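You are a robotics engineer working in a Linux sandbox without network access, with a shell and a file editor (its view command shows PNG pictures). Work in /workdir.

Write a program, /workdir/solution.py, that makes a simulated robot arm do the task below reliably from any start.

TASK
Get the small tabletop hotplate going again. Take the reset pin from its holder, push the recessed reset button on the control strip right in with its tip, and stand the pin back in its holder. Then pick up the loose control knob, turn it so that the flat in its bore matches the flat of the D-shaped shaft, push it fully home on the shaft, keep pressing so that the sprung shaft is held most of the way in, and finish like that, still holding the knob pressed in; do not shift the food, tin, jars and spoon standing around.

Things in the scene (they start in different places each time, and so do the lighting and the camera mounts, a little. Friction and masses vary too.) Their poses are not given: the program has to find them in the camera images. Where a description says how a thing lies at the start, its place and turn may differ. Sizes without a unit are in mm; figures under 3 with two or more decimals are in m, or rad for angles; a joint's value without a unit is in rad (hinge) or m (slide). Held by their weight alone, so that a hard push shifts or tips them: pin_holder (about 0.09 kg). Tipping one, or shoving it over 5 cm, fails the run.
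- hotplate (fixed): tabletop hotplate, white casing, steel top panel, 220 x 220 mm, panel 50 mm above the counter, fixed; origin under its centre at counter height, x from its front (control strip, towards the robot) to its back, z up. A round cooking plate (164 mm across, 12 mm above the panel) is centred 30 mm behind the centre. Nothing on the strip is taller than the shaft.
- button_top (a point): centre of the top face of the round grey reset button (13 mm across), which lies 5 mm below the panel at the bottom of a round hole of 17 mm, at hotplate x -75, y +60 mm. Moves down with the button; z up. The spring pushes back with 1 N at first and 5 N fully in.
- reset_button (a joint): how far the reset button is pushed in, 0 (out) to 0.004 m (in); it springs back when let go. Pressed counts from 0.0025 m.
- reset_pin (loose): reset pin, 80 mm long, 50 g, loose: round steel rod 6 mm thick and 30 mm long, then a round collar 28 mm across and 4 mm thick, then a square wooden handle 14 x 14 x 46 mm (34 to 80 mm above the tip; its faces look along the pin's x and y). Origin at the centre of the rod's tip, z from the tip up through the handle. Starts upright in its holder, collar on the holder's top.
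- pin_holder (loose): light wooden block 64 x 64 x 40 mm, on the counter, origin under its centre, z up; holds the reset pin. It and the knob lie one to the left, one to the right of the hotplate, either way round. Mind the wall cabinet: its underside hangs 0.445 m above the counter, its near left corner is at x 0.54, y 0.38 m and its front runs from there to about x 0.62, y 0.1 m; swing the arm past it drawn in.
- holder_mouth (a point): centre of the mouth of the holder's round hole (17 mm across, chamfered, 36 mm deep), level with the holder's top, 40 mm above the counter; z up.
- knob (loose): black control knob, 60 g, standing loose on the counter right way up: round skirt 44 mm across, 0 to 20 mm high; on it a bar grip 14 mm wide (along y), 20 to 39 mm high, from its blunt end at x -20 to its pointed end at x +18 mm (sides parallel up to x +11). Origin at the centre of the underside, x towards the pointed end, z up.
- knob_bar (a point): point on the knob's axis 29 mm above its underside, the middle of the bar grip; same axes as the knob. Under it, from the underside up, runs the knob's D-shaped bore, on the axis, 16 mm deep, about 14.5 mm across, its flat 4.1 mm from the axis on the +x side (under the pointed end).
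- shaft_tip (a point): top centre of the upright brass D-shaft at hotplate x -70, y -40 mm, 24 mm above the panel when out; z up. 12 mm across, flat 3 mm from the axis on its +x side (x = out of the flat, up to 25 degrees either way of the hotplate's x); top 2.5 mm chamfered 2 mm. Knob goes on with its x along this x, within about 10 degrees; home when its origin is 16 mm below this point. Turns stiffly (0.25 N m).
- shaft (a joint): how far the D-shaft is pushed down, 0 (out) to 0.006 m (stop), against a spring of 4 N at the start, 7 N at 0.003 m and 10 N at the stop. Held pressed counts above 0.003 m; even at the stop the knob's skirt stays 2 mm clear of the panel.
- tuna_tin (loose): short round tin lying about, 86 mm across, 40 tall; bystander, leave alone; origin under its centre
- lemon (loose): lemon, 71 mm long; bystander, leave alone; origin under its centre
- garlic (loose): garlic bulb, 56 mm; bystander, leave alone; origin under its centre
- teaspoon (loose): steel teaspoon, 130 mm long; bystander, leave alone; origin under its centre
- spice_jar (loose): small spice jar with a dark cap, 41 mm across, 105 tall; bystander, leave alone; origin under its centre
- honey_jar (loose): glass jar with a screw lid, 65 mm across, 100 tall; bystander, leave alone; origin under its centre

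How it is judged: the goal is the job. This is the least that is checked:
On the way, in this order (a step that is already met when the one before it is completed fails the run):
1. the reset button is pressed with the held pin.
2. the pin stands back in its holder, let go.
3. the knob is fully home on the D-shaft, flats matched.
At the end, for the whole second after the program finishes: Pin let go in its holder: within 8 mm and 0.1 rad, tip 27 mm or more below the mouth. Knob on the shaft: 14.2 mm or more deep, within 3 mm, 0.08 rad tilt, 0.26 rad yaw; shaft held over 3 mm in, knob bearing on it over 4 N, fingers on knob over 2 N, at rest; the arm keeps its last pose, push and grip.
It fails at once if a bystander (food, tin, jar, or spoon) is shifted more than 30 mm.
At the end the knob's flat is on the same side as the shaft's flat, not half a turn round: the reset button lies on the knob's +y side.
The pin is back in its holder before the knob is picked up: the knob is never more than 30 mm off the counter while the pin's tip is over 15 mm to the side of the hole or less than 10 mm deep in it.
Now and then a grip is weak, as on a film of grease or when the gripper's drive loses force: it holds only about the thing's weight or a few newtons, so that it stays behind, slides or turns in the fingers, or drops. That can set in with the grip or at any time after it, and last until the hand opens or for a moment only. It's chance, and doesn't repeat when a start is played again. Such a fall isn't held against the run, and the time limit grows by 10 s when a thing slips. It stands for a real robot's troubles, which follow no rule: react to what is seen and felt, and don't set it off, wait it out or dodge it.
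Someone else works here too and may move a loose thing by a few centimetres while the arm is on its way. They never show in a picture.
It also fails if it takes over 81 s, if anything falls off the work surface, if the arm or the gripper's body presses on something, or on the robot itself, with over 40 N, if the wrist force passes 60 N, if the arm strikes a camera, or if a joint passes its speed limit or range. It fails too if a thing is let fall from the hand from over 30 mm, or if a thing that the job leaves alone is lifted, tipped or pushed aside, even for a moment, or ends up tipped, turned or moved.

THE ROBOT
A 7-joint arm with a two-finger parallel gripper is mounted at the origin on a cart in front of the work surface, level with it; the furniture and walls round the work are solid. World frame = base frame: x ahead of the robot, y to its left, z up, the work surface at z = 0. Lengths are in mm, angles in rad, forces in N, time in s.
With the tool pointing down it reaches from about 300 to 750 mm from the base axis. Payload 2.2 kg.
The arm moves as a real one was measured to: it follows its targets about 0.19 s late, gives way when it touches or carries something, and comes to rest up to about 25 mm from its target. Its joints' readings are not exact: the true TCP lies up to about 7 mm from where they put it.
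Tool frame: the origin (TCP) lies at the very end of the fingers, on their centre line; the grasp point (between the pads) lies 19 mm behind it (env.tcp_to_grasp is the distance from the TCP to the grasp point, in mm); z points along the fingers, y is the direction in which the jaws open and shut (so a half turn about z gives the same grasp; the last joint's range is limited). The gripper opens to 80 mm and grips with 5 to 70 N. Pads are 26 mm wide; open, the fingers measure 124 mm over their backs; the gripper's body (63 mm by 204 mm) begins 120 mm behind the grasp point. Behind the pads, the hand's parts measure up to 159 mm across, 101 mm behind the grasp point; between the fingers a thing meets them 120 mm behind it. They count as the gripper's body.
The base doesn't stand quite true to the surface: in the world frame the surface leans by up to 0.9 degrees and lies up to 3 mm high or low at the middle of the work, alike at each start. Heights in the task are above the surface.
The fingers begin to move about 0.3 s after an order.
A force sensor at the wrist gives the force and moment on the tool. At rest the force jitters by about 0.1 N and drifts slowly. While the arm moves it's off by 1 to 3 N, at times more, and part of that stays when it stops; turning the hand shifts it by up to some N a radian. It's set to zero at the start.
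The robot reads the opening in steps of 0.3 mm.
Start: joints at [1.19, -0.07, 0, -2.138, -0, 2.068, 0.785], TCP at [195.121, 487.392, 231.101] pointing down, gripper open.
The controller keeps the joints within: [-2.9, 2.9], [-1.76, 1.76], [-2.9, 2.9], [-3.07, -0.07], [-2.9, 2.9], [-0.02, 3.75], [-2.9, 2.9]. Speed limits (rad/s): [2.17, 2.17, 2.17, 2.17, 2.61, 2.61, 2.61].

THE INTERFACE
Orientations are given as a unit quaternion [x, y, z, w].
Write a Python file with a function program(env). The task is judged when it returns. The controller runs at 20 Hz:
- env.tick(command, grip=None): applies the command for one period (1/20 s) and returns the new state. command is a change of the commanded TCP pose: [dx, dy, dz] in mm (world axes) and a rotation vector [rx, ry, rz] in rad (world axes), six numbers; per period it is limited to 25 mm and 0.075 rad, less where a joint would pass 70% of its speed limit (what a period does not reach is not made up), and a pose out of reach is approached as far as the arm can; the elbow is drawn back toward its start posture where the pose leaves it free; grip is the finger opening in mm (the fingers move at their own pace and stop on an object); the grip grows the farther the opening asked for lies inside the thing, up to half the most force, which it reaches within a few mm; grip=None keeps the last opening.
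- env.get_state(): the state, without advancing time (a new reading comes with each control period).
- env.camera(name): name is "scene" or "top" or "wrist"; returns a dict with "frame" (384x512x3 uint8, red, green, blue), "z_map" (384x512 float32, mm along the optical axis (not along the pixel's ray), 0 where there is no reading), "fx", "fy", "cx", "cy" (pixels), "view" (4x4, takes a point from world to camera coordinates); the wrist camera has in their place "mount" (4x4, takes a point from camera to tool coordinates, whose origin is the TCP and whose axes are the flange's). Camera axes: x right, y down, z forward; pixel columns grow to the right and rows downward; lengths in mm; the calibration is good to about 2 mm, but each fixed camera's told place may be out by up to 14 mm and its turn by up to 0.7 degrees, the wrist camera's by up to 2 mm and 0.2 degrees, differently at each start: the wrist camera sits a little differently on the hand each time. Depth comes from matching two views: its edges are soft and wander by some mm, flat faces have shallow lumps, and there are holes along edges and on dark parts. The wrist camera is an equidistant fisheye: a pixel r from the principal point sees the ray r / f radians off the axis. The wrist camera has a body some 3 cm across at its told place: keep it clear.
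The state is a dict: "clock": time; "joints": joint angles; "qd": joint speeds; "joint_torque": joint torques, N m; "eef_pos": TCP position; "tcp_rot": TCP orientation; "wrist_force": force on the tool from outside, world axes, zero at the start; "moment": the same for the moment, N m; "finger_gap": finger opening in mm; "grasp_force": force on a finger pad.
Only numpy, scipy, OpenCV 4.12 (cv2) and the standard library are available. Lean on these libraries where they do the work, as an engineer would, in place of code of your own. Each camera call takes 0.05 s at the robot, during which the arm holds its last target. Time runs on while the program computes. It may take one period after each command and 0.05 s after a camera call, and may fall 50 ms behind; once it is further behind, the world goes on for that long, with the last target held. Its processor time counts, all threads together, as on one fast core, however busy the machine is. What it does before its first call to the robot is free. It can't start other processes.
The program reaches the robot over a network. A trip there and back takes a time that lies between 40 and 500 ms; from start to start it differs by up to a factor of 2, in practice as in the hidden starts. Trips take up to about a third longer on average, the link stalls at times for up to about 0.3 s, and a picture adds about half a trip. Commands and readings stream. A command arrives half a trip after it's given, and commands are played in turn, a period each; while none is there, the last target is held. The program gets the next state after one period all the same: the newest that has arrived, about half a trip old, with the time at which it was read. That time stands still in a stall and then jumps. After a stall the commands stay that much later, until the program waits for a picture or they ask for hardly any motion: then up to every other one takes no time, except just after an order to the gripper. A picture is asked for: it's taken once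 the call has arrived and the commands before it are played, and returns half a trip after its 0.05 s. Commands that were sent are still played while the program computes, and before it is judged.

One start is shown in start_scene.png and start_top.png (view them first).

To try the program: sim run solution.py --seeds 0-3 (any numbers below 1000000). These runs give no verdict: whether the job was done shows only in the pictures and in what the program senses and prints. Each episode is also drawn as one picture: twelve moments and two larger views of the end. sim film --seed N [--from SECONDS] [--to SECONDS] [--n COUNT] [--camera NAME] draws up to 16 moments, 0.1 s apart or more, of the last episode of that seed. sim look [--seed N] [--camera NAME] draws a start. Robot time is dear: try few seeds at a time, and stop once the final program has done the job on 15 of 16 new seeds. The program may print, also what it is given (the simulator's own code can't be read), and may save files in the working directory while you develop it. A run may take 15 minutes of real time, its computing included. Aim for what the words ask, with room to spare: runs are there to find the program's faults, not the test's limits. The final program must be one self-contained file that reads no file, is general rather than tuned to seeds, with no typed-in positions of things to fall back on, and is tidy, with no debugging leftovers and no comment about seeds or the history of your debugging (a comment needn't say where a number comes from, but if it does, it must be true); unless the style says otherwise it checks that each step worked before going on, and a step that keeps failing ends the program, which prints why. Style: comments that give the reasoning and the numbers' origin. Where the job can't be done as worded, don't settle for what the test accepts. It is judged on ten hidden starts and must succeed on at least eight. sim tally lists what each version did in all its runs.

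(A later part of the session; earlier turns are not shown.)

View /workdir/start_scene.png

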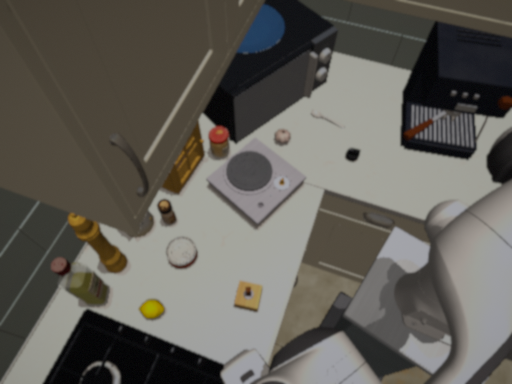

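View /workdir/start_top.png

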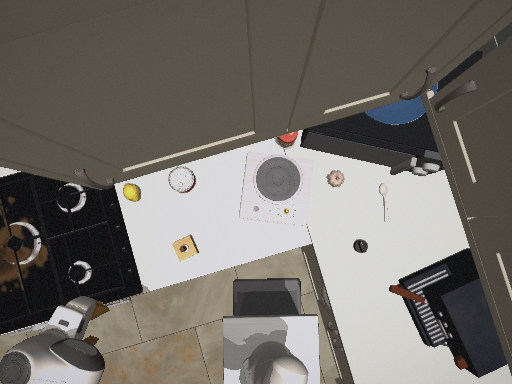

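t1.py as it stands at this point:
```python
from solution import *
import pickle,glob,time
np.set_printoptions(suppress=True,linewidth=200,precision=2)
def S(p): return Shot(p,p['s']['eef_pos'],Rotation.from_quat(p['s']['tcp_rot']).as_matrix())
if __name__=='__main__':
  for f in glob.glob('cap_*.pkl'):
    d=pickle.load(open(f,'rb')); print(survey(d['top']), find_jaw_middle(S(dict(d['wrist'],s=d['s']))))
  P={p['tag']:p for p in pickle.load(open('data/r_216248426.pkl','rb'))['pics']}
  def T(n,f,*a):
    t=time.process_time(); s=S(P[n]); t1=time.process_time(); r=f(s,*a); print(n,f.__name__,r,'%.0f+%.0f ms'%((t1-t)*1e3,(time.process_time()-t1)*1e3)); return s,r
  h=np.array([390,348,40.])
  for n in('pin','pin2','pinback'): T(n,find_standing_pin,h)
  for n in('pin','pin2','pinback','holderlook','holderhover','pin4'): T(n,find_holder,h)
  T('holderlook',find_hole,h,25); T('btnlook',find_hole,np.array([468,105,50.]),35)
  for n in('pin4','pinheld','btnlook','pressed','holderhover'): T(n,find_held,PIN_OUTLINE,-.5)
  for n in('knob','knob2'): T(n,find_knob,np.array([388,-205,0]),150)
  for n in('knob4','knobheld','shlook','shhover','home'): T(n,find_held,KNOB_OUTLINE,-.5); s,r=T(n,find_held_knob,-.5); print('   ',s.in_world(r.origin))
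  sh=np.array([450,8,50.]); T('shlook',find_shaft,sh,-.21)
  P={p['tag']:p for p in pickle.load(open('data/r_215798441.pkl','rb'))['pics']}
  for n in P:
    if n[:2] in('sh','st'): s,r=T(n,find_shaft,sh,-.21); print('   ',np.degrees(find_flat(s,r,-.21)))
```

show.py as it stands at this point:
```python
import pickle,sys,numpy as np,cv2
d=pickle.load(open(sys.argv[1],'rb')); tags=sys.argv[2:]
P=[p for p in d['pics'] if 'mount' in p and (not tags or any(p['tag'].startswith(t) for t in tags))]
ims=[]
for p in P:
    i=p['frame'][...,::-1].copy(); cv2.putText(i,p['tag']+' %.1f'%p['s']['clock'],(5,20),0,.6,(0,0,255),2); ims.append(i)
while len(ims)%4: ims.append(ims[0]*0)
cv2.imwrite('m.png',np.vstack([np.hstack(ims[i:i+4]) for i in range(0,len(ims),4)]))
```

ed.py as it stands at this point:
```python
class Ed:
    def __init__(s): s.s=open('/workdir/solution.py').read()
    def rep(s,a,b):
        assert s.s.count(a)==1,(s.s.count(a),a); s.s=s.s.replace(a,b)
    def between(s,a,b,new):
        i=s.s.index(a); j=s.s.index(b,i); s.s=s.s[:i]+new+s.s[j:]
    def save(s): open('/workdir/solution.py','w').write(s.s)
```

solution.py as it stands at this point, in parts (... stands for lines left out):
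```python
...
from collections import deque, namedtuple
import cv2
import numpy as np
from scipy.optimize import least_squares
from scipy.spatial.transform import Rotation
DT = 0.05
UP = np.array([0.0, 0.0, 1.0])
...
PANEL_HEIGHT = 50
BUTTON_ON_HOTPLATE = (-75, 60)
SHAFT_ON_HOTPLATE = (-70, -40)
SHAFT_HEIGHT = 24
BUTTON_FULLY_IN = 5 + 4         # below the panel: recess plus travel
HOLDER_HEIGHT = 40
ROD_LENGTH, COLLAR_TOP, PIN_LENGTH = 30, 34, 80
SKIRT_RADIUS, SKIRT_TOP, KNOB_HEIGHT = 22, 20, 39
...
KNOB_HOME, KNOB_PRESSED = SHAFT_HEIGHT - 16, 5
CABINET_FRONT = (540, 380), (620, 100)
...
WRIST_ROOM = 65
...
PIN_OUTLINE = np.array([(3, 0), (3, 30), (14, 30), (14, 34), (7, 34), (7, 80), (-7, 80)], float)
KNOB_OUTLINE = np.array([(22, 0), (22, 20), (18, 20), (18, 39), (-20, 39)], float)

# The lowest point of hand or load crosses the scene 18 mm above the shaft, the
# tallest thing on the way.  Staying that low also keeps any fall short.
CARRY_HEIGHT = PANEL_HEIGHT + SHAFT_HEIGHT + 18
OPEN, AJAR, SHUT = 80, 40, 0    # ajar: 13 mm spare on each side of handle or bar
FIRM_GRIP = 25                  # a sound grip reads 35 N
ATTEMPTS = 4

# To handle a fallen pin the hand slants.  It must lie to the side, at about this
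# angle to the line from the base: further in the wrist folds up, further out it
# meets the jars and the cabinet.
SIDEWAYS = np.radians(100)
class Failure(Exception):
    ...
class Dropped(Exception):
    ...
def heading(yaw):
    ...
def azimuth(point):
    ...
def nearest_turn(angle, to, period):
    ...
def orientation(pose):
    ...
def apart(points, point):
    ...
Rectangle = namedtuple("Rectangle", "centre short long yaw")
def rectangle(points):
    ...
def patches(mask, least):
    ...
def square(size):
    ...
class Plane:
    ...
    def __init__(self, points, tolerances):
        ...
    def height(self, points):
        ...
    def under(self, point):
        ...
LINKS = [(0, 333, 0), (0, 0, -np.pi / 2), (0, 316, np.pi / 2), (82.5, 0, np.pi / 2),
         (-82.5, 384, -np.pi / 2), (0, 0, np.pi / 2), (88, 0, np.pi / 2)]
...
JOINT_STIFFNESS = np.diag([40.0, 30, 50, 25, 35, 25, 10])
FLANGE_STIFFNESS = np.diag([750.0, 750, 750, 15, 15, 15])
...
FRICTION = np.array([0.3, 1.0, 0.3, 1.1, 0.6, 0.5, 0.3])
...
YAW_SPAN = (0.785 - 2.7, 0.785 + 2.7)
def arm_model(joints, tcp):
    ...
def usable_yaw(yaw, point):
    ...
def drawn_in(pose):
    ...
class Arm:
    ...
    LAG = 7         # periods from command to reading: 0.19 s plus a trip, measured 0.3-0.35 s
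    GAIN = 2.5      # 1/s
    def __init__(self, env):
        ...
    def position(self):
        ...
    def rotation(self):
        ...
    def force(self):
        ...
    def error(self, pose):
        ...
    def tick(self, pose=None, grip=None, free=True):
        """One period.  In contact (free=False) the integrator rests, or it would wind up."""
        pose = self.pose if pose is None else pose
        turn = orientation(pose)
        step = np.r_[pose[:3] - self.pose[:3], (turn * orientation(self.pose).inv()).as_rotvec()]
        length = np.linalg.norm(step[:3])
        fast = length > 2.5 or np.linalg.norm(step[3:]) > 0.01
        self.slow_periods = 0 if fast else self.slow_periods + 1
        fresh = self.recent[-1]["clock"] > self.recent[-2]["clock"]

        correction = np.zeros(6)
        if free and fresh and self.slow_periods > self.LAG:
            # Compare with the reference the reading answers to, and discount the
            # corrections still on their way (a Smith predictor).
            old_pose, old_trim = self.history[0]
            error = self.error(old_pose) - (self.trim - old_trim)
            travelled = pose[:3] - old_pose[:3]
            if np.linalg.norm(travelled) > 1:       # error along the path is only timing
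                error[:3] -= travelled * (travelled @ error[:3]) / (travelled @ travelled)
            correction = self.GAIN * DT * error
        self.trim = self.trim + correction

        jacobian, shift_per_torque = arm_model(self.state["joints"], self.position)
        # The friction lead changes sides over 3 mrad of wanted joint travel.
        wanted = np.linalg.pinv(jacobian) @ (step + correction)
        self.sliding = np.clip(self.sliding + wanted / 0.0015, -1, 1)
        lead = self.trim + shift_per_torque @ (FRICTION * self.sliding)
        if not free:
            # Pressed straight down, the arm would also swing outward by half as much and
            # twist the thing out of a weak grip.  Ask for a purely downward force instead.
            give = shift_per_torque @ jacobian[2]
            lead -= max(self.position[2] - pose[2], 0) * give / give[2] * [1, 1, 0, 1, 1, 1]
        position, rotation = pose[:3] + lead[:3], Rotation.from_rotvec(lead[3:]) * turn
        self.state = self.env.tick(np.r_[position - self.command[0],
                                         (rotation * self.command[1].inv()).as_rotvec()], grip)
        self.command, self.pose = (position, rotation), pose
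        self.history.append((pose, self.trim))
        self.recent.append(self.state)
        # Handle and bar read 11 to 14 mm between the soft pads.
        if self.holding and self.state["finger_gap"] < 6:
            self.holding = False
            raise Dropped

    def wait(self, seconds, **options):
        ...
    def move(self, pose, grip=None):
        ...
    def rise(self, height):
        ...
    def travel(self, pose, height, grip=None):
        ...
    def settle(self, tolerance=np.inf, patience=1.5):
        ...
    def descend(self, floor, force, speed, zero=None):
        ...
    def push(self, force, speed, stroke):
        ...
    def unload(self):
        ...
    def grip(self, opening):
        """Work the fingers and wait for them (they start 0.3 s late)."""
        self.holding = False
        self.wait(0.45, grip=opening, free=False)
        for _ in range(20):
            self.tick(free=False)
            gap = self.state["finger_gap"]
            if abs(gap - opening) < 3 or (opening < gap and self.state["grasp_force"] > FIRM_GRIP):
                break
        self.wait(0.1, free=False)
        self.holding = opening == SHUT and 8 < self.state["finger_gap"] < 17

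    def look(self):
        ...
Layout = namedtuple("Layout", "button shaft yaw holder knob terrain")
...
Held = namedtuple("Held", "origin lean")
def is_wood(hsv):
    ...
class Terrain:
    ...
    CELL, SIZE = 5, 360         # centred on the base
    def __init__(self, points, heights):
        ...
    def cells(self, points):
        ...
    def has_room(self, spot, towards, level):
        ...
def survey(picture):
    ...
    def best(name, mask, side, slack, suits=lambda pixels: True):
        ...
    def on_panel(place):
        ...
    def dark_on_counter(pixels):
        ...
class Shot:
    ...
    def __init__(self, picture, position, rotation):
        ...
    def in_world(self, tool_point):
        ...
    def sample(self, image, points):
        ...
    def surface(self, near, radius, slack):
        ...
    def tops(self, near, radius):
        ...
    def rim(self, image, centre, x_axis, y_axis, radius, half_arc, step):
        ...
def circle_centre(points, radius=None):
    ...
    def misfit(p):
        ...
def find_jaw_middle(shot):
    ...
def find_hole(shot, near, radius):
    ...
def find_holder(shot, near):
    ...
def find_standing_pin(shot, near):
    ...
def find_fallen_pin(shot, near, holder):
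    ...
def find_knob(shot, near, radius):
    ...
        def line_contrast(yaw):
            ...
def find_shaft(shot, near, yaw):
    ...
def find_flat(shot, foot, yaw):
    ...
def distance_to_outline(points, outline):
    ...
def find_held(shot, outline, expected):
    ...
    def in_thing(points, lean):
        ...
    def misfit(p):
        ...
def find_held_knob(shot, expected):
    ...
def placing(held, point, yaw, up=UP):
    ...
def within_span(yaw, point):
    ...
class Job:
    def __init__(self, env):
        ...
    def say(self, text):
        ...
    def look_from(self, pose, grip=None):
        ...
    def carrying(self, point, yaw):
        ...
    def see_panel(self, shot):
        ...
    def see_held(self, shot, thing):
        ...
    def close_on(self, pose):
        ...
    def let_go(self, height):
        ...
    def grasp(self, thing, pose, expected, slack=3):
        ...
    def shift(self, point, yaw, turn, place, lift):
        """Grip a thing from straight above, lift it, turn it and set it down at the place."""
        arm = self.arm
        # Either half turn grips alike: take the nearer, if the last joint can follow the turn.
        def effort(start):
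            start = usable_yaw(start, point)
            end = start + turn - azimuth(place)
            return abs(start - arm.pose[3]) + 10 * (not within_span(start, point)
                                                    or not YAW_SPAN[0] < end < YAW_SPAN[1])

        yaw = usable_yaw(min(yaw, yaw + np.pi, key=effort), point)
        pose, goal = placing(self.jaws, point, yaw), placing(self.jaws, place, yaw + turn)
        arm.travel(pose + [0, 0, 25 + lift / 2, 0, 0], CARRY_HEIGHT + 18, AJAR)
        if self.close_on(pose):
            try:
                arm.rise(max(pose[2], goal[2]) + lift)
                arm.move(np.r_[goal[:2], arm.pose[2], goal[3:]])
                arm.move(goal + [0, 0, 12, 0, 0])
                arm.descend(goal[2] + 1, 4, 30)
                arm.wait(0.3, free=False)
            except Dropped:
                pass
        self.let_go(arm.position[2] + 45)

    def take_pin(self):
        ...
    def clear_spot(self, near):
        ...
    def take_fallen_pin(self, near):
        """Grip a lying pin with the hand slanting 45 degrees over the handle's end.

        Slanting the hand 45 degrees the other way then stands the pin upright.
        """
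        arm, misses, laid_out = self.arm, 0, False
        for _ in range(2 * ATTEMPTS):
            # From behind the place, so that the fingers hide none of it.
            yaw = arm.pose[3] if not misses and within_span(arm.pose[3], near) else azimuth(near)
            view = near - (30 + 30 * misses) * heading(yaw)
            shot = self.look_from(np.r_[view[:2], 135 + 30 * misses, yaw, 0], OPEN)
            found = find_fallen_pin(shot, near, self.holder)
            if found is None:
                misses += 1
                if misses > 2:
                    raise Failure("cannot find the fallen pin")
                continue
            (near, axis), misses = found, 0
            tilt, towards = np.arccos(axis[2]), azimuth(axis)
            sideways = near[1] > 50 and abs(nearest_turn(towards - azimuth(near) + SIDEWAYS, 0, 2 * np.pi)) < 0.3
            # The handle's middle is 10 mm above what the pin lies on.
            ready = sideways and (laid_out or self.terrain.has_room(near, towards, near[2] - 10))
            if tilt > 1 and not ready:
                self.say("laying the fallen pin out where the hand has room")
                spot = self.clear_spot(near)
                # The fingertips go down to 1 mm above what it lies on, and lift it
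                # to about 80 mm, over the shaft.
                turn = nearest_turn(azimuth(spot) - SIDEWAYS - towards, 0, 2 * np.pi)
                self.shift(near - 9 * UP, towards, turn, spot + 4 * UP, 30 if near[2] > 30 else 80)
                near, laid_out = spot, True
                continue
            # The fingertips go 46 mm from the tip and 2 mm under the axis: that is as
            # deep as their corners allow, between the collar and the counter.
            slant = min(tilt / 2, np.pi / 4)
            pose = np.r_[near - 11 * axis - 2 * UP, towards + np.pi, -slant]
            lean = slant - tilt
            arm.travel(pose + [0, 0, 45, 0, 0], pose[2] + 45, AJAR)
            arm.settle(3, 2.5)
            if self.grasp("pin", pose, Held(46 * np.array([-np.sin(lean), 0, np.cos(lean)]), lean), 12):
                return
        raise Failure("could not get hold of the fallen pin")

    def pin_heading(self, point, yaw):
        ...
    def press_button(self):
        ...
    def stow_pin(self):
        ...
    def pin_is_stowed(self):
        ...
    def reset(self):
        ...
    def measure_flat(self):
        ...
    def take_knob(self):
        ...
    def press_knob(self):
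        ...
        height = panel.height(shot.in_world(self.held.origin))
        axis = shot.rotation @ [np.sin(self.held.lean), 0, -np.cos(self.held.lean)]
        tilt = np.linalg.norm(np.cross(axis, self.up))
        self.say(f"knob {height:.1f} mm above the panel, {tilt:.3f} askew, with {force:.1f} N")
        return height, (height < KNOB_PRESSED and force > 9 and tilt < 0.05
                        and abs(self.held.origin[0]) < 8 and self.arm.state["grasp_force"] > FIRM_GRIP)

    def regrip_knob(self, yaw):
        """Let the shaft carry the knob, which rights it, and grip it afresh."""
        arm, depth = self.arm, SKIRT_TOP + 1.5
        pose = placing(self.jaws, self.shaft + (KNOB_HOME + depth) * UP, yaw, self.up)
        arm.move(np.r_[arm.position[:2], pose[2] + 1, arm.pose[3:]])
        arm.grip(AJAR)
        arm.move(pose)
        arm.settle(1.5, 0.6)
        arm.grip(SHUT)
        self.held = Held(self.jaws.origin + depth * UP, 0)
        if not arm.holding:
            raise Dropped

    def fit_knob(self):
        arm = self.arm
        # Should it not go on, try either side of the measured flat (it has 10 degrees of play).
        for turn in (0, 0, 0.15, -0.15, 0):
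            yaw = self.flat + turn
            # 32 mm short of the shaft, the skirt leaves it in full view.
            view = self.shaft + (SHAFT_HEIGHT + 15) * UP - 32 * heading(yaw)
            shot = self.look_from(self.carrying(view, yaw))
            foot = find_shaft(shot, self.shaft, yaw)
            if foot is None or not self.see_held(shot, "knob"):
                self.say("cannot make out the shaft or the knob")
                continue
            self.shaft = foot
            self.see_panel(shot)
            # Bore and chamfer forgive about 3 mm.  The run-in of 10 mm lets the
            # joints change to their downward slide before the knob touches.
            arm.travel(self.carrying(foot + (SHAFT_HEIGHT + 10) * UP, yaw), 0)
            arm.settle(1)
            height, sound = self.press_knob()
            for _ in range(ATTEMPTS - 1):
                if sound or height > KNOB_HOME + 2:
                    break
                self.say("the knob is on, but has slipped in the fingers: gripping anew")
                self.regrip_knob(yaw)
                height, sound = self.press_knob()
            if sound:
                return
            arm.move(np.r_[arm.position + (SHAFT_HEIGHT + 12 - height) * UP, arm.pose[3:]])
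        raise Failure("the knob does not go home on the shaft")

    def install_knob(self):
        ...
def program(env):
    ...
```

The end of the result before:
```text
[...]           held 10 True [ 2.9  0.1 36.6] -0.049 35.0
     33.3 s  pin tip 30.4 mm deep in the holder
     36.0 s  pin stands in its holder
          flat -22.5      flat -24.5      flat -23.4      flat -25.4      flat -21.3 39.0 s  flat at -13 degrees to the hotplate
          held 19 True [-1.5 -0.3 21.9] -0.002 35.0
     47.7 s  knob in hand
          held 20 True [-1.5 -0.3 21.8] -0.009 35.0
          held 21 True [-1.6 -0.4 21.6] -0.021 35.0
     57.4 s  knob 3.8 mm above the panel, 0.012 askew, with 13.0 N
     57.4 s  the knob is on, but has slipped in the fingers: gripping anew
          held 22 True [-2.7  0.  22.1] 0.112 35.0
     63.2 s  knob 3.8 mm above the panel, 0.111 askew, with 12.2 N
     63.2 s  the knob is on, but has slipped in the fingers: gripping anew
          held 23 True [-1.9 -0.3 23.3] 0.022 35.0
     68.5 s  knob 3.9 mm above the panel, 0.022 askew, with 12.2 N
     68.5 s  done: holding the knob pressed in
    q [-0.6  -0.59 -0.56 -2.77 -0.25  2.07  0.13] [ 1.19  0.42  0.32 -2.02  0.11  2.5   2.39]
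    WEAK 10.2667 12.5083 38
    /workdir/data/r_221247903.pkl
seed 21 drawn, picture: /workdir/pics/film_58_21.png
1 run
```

```bash
cd /workdir; python3 -c "
from t1 import *
d=pickle.load(open('data/r_221001660.pkl','rb'));L=d['log']
t=0
for l in L:
  if 53>l['clock']>max(t,10): t=l['clock']+.55; print(round(l['clock'],1),l['pose'],l['eef_pos'],l['finger_gap'],round(l['grasp_force']),l['wrist_force'])
for i in (5,6,8,9):
  s=S(d['pics'][i]); r=find_fallen_pin(s,s.position,np.array([453,360,0])); print(r, s.surface(r[0]*[1,1,0],60,8).height(r[0]))
"; python3 show.py data/r_221001660.pkl 6 7 8 9
```

View /workdir/m.png

```text
10.0 [466.37 117.24 129.67  -0.1    0.02] [468.42 149.05 130.58] 13.23 0 [1.88 1.76 0.27]
10.6 [461.01 133.81 132.34  -0.1    0.02] [467.12 129.66 133.29] 7.29 0 [2.2  1.67 0.23]
11.2 [438.9  136.05 135.    -0.1    0.  ] [441.67 140.74 135.94] 66.96000000000001 0 [ 2.02  2.24 -0.12]
11.8 [438.9  136.05 135.    -0.1    0.  ] [438.81 136.81 135.66] 79.92 0 [2.02 1.95 0.07]
12.4 [440.09 140.72 134.18  -0.04   0.  ] [438.84 136.08 135.11] 79.92 0 [2.18 1.89 0.01]
13.0 [450.1  179.87 127.28   0.46   0.  ] [442.4  152.5  133.42] 41.04 0 [1.62 2.34 0.61]
13.7 [467.13 246.53 115.54   1.3    0.  ] [458.5  216.69 122.2 ] 39.96 0 [1.13 1.5  0.34]
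14.3 [474.97 277.18 110.14   1.69   0.  ] [469.06 251.24 116.05] 39.96 0 [ 0.43 -0.51 -0.51]
14.9 [475.17 277.96  72.32   1.7    0.  ] [475.53 273.59 109.84] 39.96 0 [-0.04 -0.99 -0.12]
15.5 [475.17 277.96  55.49   1.7    0.  ] [474.23 275.12  69.99] 39.96 0 [ 0.51 -0.86 -0.33]
16.1 [475.17 277.96  28.49   1.7    0.  ] [474.96 277.67  51.57] 39.96 0 [ 0.42 -1.2   0.13]
16.7 [475.17 277.96   6.24   1.7    0.  ] [475.26 277.87  24.71] 39.96 0 [ 0.62 -1.04  0.5 ]
17.3 [475.17 277.96   6.24   1.7    0.  ] [474.34 277.47   7.22] 39.96 0 [ 0.2  -0.98  0.2 ]
17.8 [475.17 277.96   6.24   1.7    0.  ] [474.68 277.7    6.38] 39.96 0 [ 0.24 -1.09  0.19]
18.4 [475.17 277.96  10.67   1.7    0.  ] [474.77 277.74   6.4 ] 11.610000000000001 35 [ 0.19 -0.89  0.1 ]
19.0 [475.17 277.96  86.24   1.7    0.  ] [476.37 277.49  51.31] 11.610000000000001 35 [ 0.81 -1.7  -0.51]
19.6 [470.47 276.03  86.24   1.49   0.  ] [475.76 276.76  85.13] 10.26 35 [ 0.5  -0.94 -0.39]
20.2 [458.71 271.2   86.24   0.97   0.  ] [468.65 274.14  81.76] 10.26 35 [-0.07 -0.21 -0.2 ]
20.8 [443.34 264.89  86.24   0.28   0.  ] [454.26 269.15  82.1 ] 10.26 35 [ 0.77  1.44 -0.52]
21.4 [427.83 258.52  86.24  -0.41   0.  ] [437.22 264.15  82.28] 10.26 35 [ 1.72  1.23 -0.78]
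22.0 [415.63 253.51  86.24  -0.95   0.  ] [425.66 260.25  82.94] 10.26 35 [ 3.65  2.04 -0.71]
22.6 [410.22 251.29  86.24  -1.19   0.  ] [415.08 255.39  82.81] 10.26 35 [ 4.15  1.18 -0.85]
23.2 [410.18 251.27  20.48  -1.2    0.  ] [410.97 253.39  81.94] 10.26 35 [ 4.13  1.25 -0.2 ]
23.9 [410.18 251.27   5.    -1.2    0.  ] [406.58 251.03   9.75] 10.26 35 [ 3.55 -0.17  3.1 ]
24.5 [407.61 251.65   9.68  -1.2    0.  ] [408.36 251.97   9.61] 10.26 35 [3.81 1.16 3.06]
25.1 [407.61 251.65   9.68  -1.2    0.  ] [408.43 252.4   10.07] 22.68 0 [ 4.17  1.17 -0.21]
25.7 [407.61 251.65  35.24  -1.2    0.  ] [408.01 253.05  10.07] 39.96 0 [ 4.24  1.06 -0.13]
26.3 [403.38 263.87  90.83  -1.2    0.  ] [407.28 252.16  37.04] 39.96 0 [3.97 0.57 0.42]
26.8 [398.21 278.8  135.    -1.2    0.  ] [406.29 266.91  90.53] 63.18 0 [ 4.3   1.79 -0.38]
27.4 [398.21 278.8  135.    -1.2    0.  ] [402.24 279.04 134.96] 79.92 0 [4.58 1.12 0.16]
28.0 [398.21 278.8  135.    -1.16   0.  ] [398.32 278.81 134.49] 79.92 0 [4.1  1.1  0.18]
28.6 [398.21 278.8  135.    -0.82   0.  ] [398.4  279.12 134.91] 40.77 0 [ 4.06  1.15 -0.16]
29.2 [398.21 278.8  135.    -0.24   0.  ] [398.58 278.87 134.88] 39.96 0 [2.8  1.76 0.04]
29.8 [398.21 278.8  135.     0.46   0.  ] [398.97 278.09 134.88] 39.96 0 [1.13 1.89 0.46]
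30.4 [398.21 278.8  135.     1.15   0.  ] [398.72 278.26 134.94] 39.96 0 [ 1.33  1.   -0.08]
31.0 [398.21 278.8  135.     1.68   0.  ] [398.65 278.02 134.85] 39.96 0 [ 0.36 -0.4   0.12]
31.6 [398.21 278.8  135.     1.93   0.  ] [397.59 277.83 135.65] 39.96 0 [ 0.69 -1.74 -0.11]
32.2 [398.26 278.65 134.23   1.94  -0.01] [397.6  278.07 135.55] 39.96 0 [ 0.86 -1.75  0.15]
32.8 [399.7  273.75 109.72   1.94  -0.26] [394.99 281.97 128.03] 39.96 0 [ 0.13 -1.35  0.4 ]
33.3 [401.99 266.03  71.04   1.94  -0.65] [396.38 268.55  89.08] 39.96 0 [ 1.06 -3.25 -1.44]
33.9 [402.78 263.36  57.65   1.94  -0.79] [398.35 259.48  60.16] 39.96 0 [ 1.64 -3.81 -1.67]
34.5 [402.78 263.36  57.65   1.94  -0.79] [401.38 264.82  57.19] 39.96 0 [ 1.17 -3.68 -1.48]
35.1 [402.78 263.36  57.65   1.94  -0.79] [403.81 264.94  57.57] 39.96 0 [ 1.59 -3.59 -1.68]
35.6 [402.78 263.36  51.65   1.94  -0.79] [403.07 264.04  57.58] 39.96 0 [ 1.32 -3.56 -1.16]
36.2 [402.78 263.36  35.15   1.94  -0.79] [401.18 263.16  47.36] 39.96 0 [ 1.57 -3.94 -1.2 ]
36.8 [402.78 263.36  17.15   1.94  -0.79] [401.35 262.09  31.82] 39.96 0 [ 1.73 -3.33 -1.26]
37.4 [402.78 263.36  12.65   1.94  -0.79] [402.25 262.9   15.83] 39.96 0 [ 1.26 -3.63 -1.64]
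38.0 [402.78 263.36  12.65   1.94  -0.79] [403.83 264.12  13.86] 39.96 0 [ 1.22 -3.49 -1.37]
38.5 [402.78 263.36  12.65   1.94  -0.79] [405.1  265.14  14.18] 10.53 28 [ 1.45 -3.74  0.8 ]
39.1 [402.78 263.36  24.65   1.94  -0.79] [405.3  265.02  14.66] 8.91 36 [ 1.57 -3.48 -1.69]
39.7 [402.78 263.36  23.65   1.94  -0.79] [404.7  263.13  22.05] 10.8 13 [ 1.26 -3.59 -1.95]
40.2 [402.78 263.36  12.65   1.94  -0.79] [402.57 263.82  20.77] 10.8 13 [ 1.47 -3.38 -1.96]
40.9 [402.13 262.86  16.67   1.94  -0.79] [402.32 263.41  17.04] 10.8 13 [ 1.45 -3.55 -1.3 ]
41.5 [402.13 262.86  16.67   1.94  -0.79] [402.25 262.85  17.12] 28.35 0 [ 1.43 -3.58 -1.55]
42.1 [402.13 262.86  53.39   1.94  -0.79] [402.24 263.05  20.7 ] 39.96 0 [ 1.57 -3.67 -2.01]
42.7 [402.13 262.86 103.9    1.94  -0.79] [404.11 265.6   72.69] 39.96 0 [ 1.34 -3.99 -1.53]
43.2 [405.35 255.01 111.26   1.94  -0.62] [404.85 260.75 107.06] 45.36 0 [ 1.58 -3.71 -1.43]
43.8 [413.15 235.99 126.43   1.94  -0.22] [410.91 245.55 118.04] 79.92 0 [ 1.3  -3.21 -0.23]
44.4 [417.56 225.25 135.     1.94   0.  ] [415.16 228.09 133.49] 79.92 0 [ 0.73 -1.61 -0.1 ]
45.0 [417.56 225.25 135.     1.94   0.  ] [416.32 225.99 135.05] 79.92 0 [ 0.48 -1.43 -0.26]
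45.6 [417.32 226.08 133.32   1.94  -0.02] [417.61 225.36 135.83] 79.92 0 [ 0.7  -1.73 -0.06]
46.2 [413.1  240.91 103.41   1.95  -0.32] [414.22 232.49 124.21] 46.980000000000004 0 [ 1.38 -1.89 -0.16]
46.7 [408.25 257.93  69.1    1.95  -0.68] [403.6  247.95  87.21] 39.96 0 [ 0.6  -2.58 -0.98]
47.3 [406.74 263.25  58.37   1.95  -0.79] [404.47 258.15  58.58] 39.96 0 [ 1.55 -3.69 -1.83]
47.9 [406.74 263.25  58.37   1.95  -0.79] [407.18 263.94  59.62] 39.96 0 [ 1.3  -4.   -1.21]
48.5 [406.74 263.25  58.37   1.95  -0.79] [407.34 263.81  59.75] 39.96 0 [ 1.54 -4.01 -1.25]
49.1 [406.74 263.25  43.37   1.95  -0.79] [406.69 263.79  55.75] 39.96 0 [ 1.54 -3.61 -1.43]
49.7 [406.74 263.25  25.37   1.95  -0.79] [405.13 262.82  36.98] 39.96 0 [ 1.4  -3.66 -1.55]
50.2 [406.74 263.25  13.37   1.95  -0.79] [406.44 262.97  20.64] 39.96 0 [ 1.37 -3.52 -1.53]
50.8 [406.74 263.25  13.37   1.95  -0.79] [407.68 263.88  14.38] 39.96 0 [ 1.68 -3.66 -1.3 ]
51.4 [406.74 263.25  13.37   1.95  -0.79] [409.06 264.51  14.78] 25.11 0 [ 1.1  -3.65 -1.23]
52.0 [409.5  264.77  14.94   1.95  -0.79] [409.89 265.02  14.97] 7.83 35 [ 1.35 -3.65 -1.61]
52.6 [409.5  264.77  14.94   1.95  -0.79] [410.26 266.36  14.97] 13.5 2 [ 1.64 -3.74 -1.68]
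(array([476.2 , 278.1 ,  15.24]), array([-0.13,  0.98, -0.14])) 11.063502750921032
(array([406.71, 253.22,  13.03]), array([ 0.36, -0.92, -0.15])) 11.167413777151836
(array([410.79, 253.17,  13.65]), array([ 0.37, -0.92, -0.16])) 11.020481341319924
(array([417.43, 257.59,  13.88]), array([ 0.38, -0.91, -0.17])) 11.083857833471221
```

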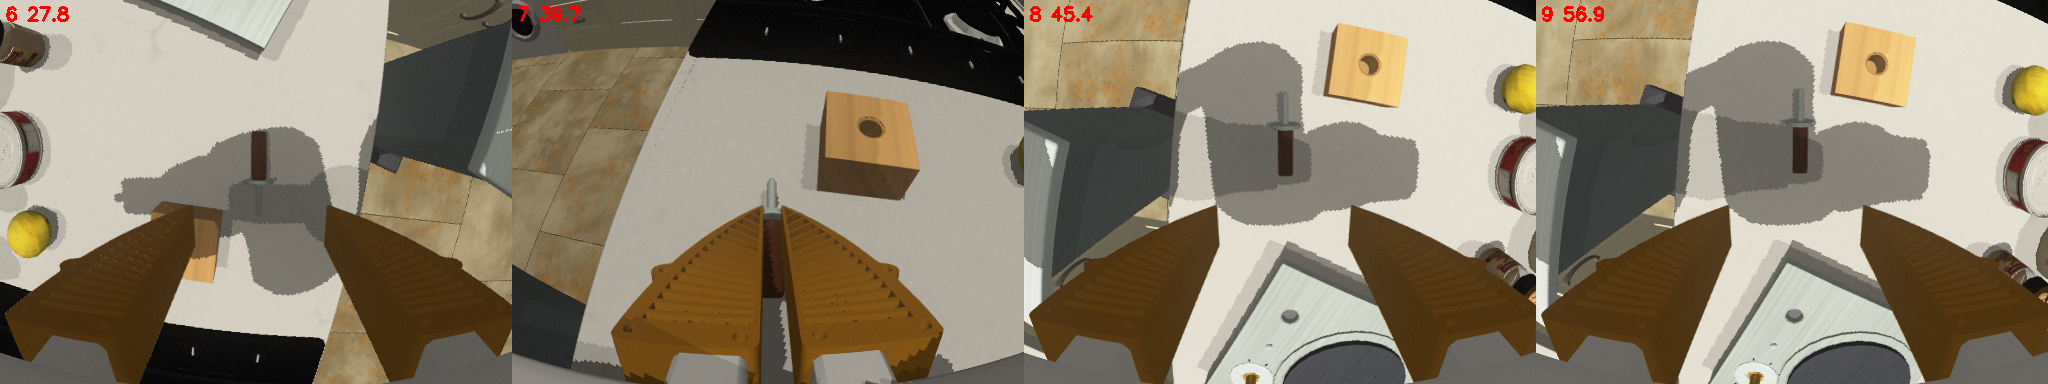

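```bash
cd /workdir; python3 - <<'E'
from ed import Ed
e=Ed()
e.rep('''        # Handle and bar read 11 to 14 mm between the soft pads.
        if self.holding and self.state["finger_gap"] < 6:''','''        if self.holding and self.state["finger_gap"] < EMPTY:''')
e.rep('opening == SHUT and 8 < self.state["finger_gap"] < 17','opening == SHUT and EMPTY < self.state["finger_gap"] < 17')
e.rep('FIRM_GRIP = 25 ','EMPTY = 5.5                     # 14 mm of handle or bar reads 11 in the soft pads, 8 in their corners\nFIRM_GRIP = 25 ')
e.between("        # Either half turn grips alike","        arm.travel(pose + [0, 0, 25",'''
        def ends(start):
            return usable_yaw(start, point), usable_yaw(start + turn, place)

        def effort(option):
            """Total turning of the wrist, up to where it heads along `yaw` as turned."""
            start, end = option
            feasible = within_span(start, point) and within_span(end, place)
            return np.abs(np.diff([arm.pose[3], start, end, ends(yaw)[1]])).sum() + 20 * (not feasible)

        start, end = min(ends(yaw), ends(yaw + np.pi), key=effort)      # either half turn grips alike
        pose, goal = placing(self.jaws, point, start), placing(self.jaws, place, end)
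''')
e.rep('''set it down at the place."""
        arm = self.arm

''','''set it down at the place."""
        arm = self.arm

''')
e.rep("self.shift(near - 9 * UP, towards, turn,","self.shift(near - 9 * UP, towards + np.pi, turn,")
e.rep("turn = nearest_turn(azimuth(spot) - SIDEWAYS - towards, 0, 2 * np.pi)","turn = azimuth(spot) - SIDEWAYS - towards")
e.rep("near - 11 * axis - 2 * UP","near - 11 * axis - 3.5 * UP")
e.rep("46 mm from the tip and 2 mm under","46 mm from the tip and 3.5 mm under")
e.between("    def regrip_knob","    def fit_knob",'''    def regrip_knob(self, yaw):
        """Let the shaft carry the knob, grip it afresh, and set it square again."""
        arm, depth = self.arm, SKIRT_TOP + 1.5
        pose = placing(self.jaws, self.shaft + (KNOB_HOME + depth) * UP, yaw, self.up)
        arm.move(np.r_[arm.position[:2], pose[2] + 1, arm.pose[3:]])
        arm.grip(AJAR)
        arm.move(pose)
        arm.settle(1.5, 0.6)
        arm.grip(SHUT)
        if not arm.holding:
            raise Dropped
        # Left alone on the shaft, it tips by up to the bore's play (0.11 was seen).
        self.held = Held(self.jaws.origin + depth * UP, 0)
        self.see_held(arm.look(), "knob")
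        arm.move(self.carrying(self.shaft + (KNOB_HOME + 2) * UP, yaw))
        arm.wait(0.4, free=False)

''')
e.save()
E
S='s/(forces smoothed over 0.04 s; joint_speed as a share of its limit)//'
(cat solution.py wrap.py; echo "TRIG='pin in hand';DELAY=1.2;STOP=80.5"; cat inj.py) > x.py; sim run x.py --seeds 13 | sed "$S" 
(cat solution.py wrap.py; echo "TRIG='pin tip';DELAY=0.9;STOP=80.5"; cat inj.py) > x.py; sim run x.py --seeds 16 | sed "$S" 
(cat solution.py wrap.py; cat <<'E'
_pk0=Job.press_knob; _n=[]
def _pk1(s):
    h,ok=_pk0(s); _n.append(1); return h,ok and len(_n)>1
Job.press_knob=_pk1
E
) > x.py; sim run x.py --seeds 21 | sed "$S"
```

```text
seed 13: ran (81.93 s, 0.08 s of it while the program computed)
  peaks : {'wrist_N': 11.38, 'joint_speed': 0.45}; upsets: ['knob was moved 32 mm at 63.9 s']
  printed:
          held 4 True [ 1.2  1.1 37.3] -0.028 35.0
      8.1 s  pin in hand
     10.0 s  the pin has slipped out
     12.0 s  laying the fallen pin out where the hand has room
          held 7 True [33.3  1.1 28.1] -0.913 34.9
     33.3 s  pin in hand
          held 8 True [31.   1.1 31.1] -0.878 35.0
          held 9 True [29.   1.1 32.3] -0.837 35.1
     43.6 s  pin tip 10.0 mm below the panel with 8.5 N
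          held 10 True [31.4  1.1 30.9] -0.879 35.0
          held 11 True [31.   1.1 30.5] -0.884 35.0
     52.0 s  pin tip 30.4 mm deep in the holder
     59.6 s  pin stands in its holder
          flat -20.6      flat -21.3      flat -17.6      flat -19.6      flat -23.2 63.3 s  flat at -15 degrees to the hotplate
          held 20 True [-0.3  1.  20.8] -0.036 35.0
     70.8 s  knob in hand
          held 21 True [-0.5  1.1 23. ] -0.028 35.0
          held 22 True [-0.6  1.  22.9] -0.031 35.0
     80.5 s  knob 3.7 mm above the panel, 0.009 askew, with 12.2 N
     80.5 s  done: holding the knob pressed in
    q [-0.54 -0.15 -0.35 -2.57 -0.98  1.92 -1.78] [ 1.31  0.52  0.26 -2.02  0.99  2.68  1.75]
    WEAK 9.6667 71.4083 10
    /workdir/data/r_221550970.pkl
seed 13 drawn, picture: /workdir/pics/film_59_13.png
1 run
seed 16: ran (81.98 s, 0.05 s of it while the program computed)
  peaks : {'wrist_N': 11.22, 'joint_speed': 0.5}
  printed:
          held 4 True [-0.3 -0.3 36.4] -0.018 35.0
      8.6 s  pin in hand
          held 5 True [ 0.1 -0.3 36.4] -0.027 35.0
          held 6 True [-0.  -0.3 36.2] -0.024 35.0
     17.3 s  pin tip 9.7 mm below the panel with 11.6 N
          held 7 False [-0.  -0.3 36.2] -0.024 34.2
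     20.5 s  cannot make out the holder's hole or the pin
          held 8 True [24.9 -0.3 21.6] -0.971 34.2
          held 9 True [15.2 -0.3 27.3] -0.686 34.4
     26.7 s  pin tip -6.5 mm deep in the holder
          held 10 True [28.9 -0.3 19.4] -1.058 34.3
          held 11 True [30.2 -0.3 16.3] -1.139 34.7
     34.8 s  pin tip 7.1 mm deep in the holder
          held 12 True [12.2 -0.3 28. ] -0.614 34.4
          held 13 True [33.4 -0.3 17.1] -1.15 34.7
     40.2 s  pin tip -3.3 mm deep in the holder
          held 14 True [ 3.3 -0.3 29.6] -0.38 34.5
          held 15 True [ 6.5 -0.3 12.7] -0.046 0.0
     48.8 s  pin tip -5.7 mm deep in the holder
     48.9 s  the pin has slipped out
     58.0 s  laying the fallen pin out where the hand has room
     77.2 s  no sound grip on the pin
    giving up: dev stop
    q [-0.1  -0.26 -0.25 -2.67 -1.04  1.13 -1.62] [ 1.43  0.94  0.32 -1.11  0.8   2.74  1.99]
    WEAK 18.625 18.8667 6
    /workdir/data/r_221765438.pkl
seed 16 drawn, picture: /workdir/pics/film_60_16.png
1 run
seed 21: ran (58.53 s, 0.09 s of it while the program computed)
  peaks : {'wrist_N': 11.59, 'joint_speed': 0.45}
  printed:
          held 4 True [-0.4  0.1 36.4] -0.022 35.0
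     11.3 s  pin in hand
          held 5 True [ 0.3  0.1 36.3] -0.033 9.0
          held 6 True [-0.6  0.1 34.4] -0.016 35.0
     18.9 s  pin tip 9.7 mm below the panel with 9.4 N
          held 7 True [-0.6  0.1 34.6] -0.016 35.0
          held 8 True [ 0.3  0.1 34.6] -0.032 35.0
     26.4 s  pin tip 30.3 mm deep in the holder
     29.1 s  pin stands in its holder
          flat -21.2      flat -26.1      flat -24.7      flat -21.5      flat -23.0 32.1 s  flat at -13 degrees to the hotplate
          held 17 True [-1.  -0.1 21.4] -0.02 27.5
     40.8 s  knob in hand
          held 18 True [-1.1 -0.1 21.2] -0.013 27.5
          held 19 True [-2.2 -0.2 18.4] 0.025 27.5
     50.2 s  knob 3.8 mm above the panel, 0.039 askew, with 12.5 N
     50.2 s  the knob is on, but has slipped in the fingers: gripping anew
          held 20 True [-0.9 -0.1 22.4] 0.019 35.0
          held 21 True [-1.  -0.  22.2] 0.033 35.0
     57.1 s  knob 3.9 mm above the panel, 0.018 askew, with 12.2 N
     57.1 s  done: holding the knob pressed in
    q [-0.59 -0.59 -0.56 -2.77 -0.25  2.07  0.12] [ 1.19  0.42  0.32 -2.03  0.11  2.53  2.37]
    WEAK 11.5583 17.4583 115
    /workdir/data/r_221938992.pkl
seed 21 drawn, picture: /workdir/pics/film_61_21.png
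1 run
```

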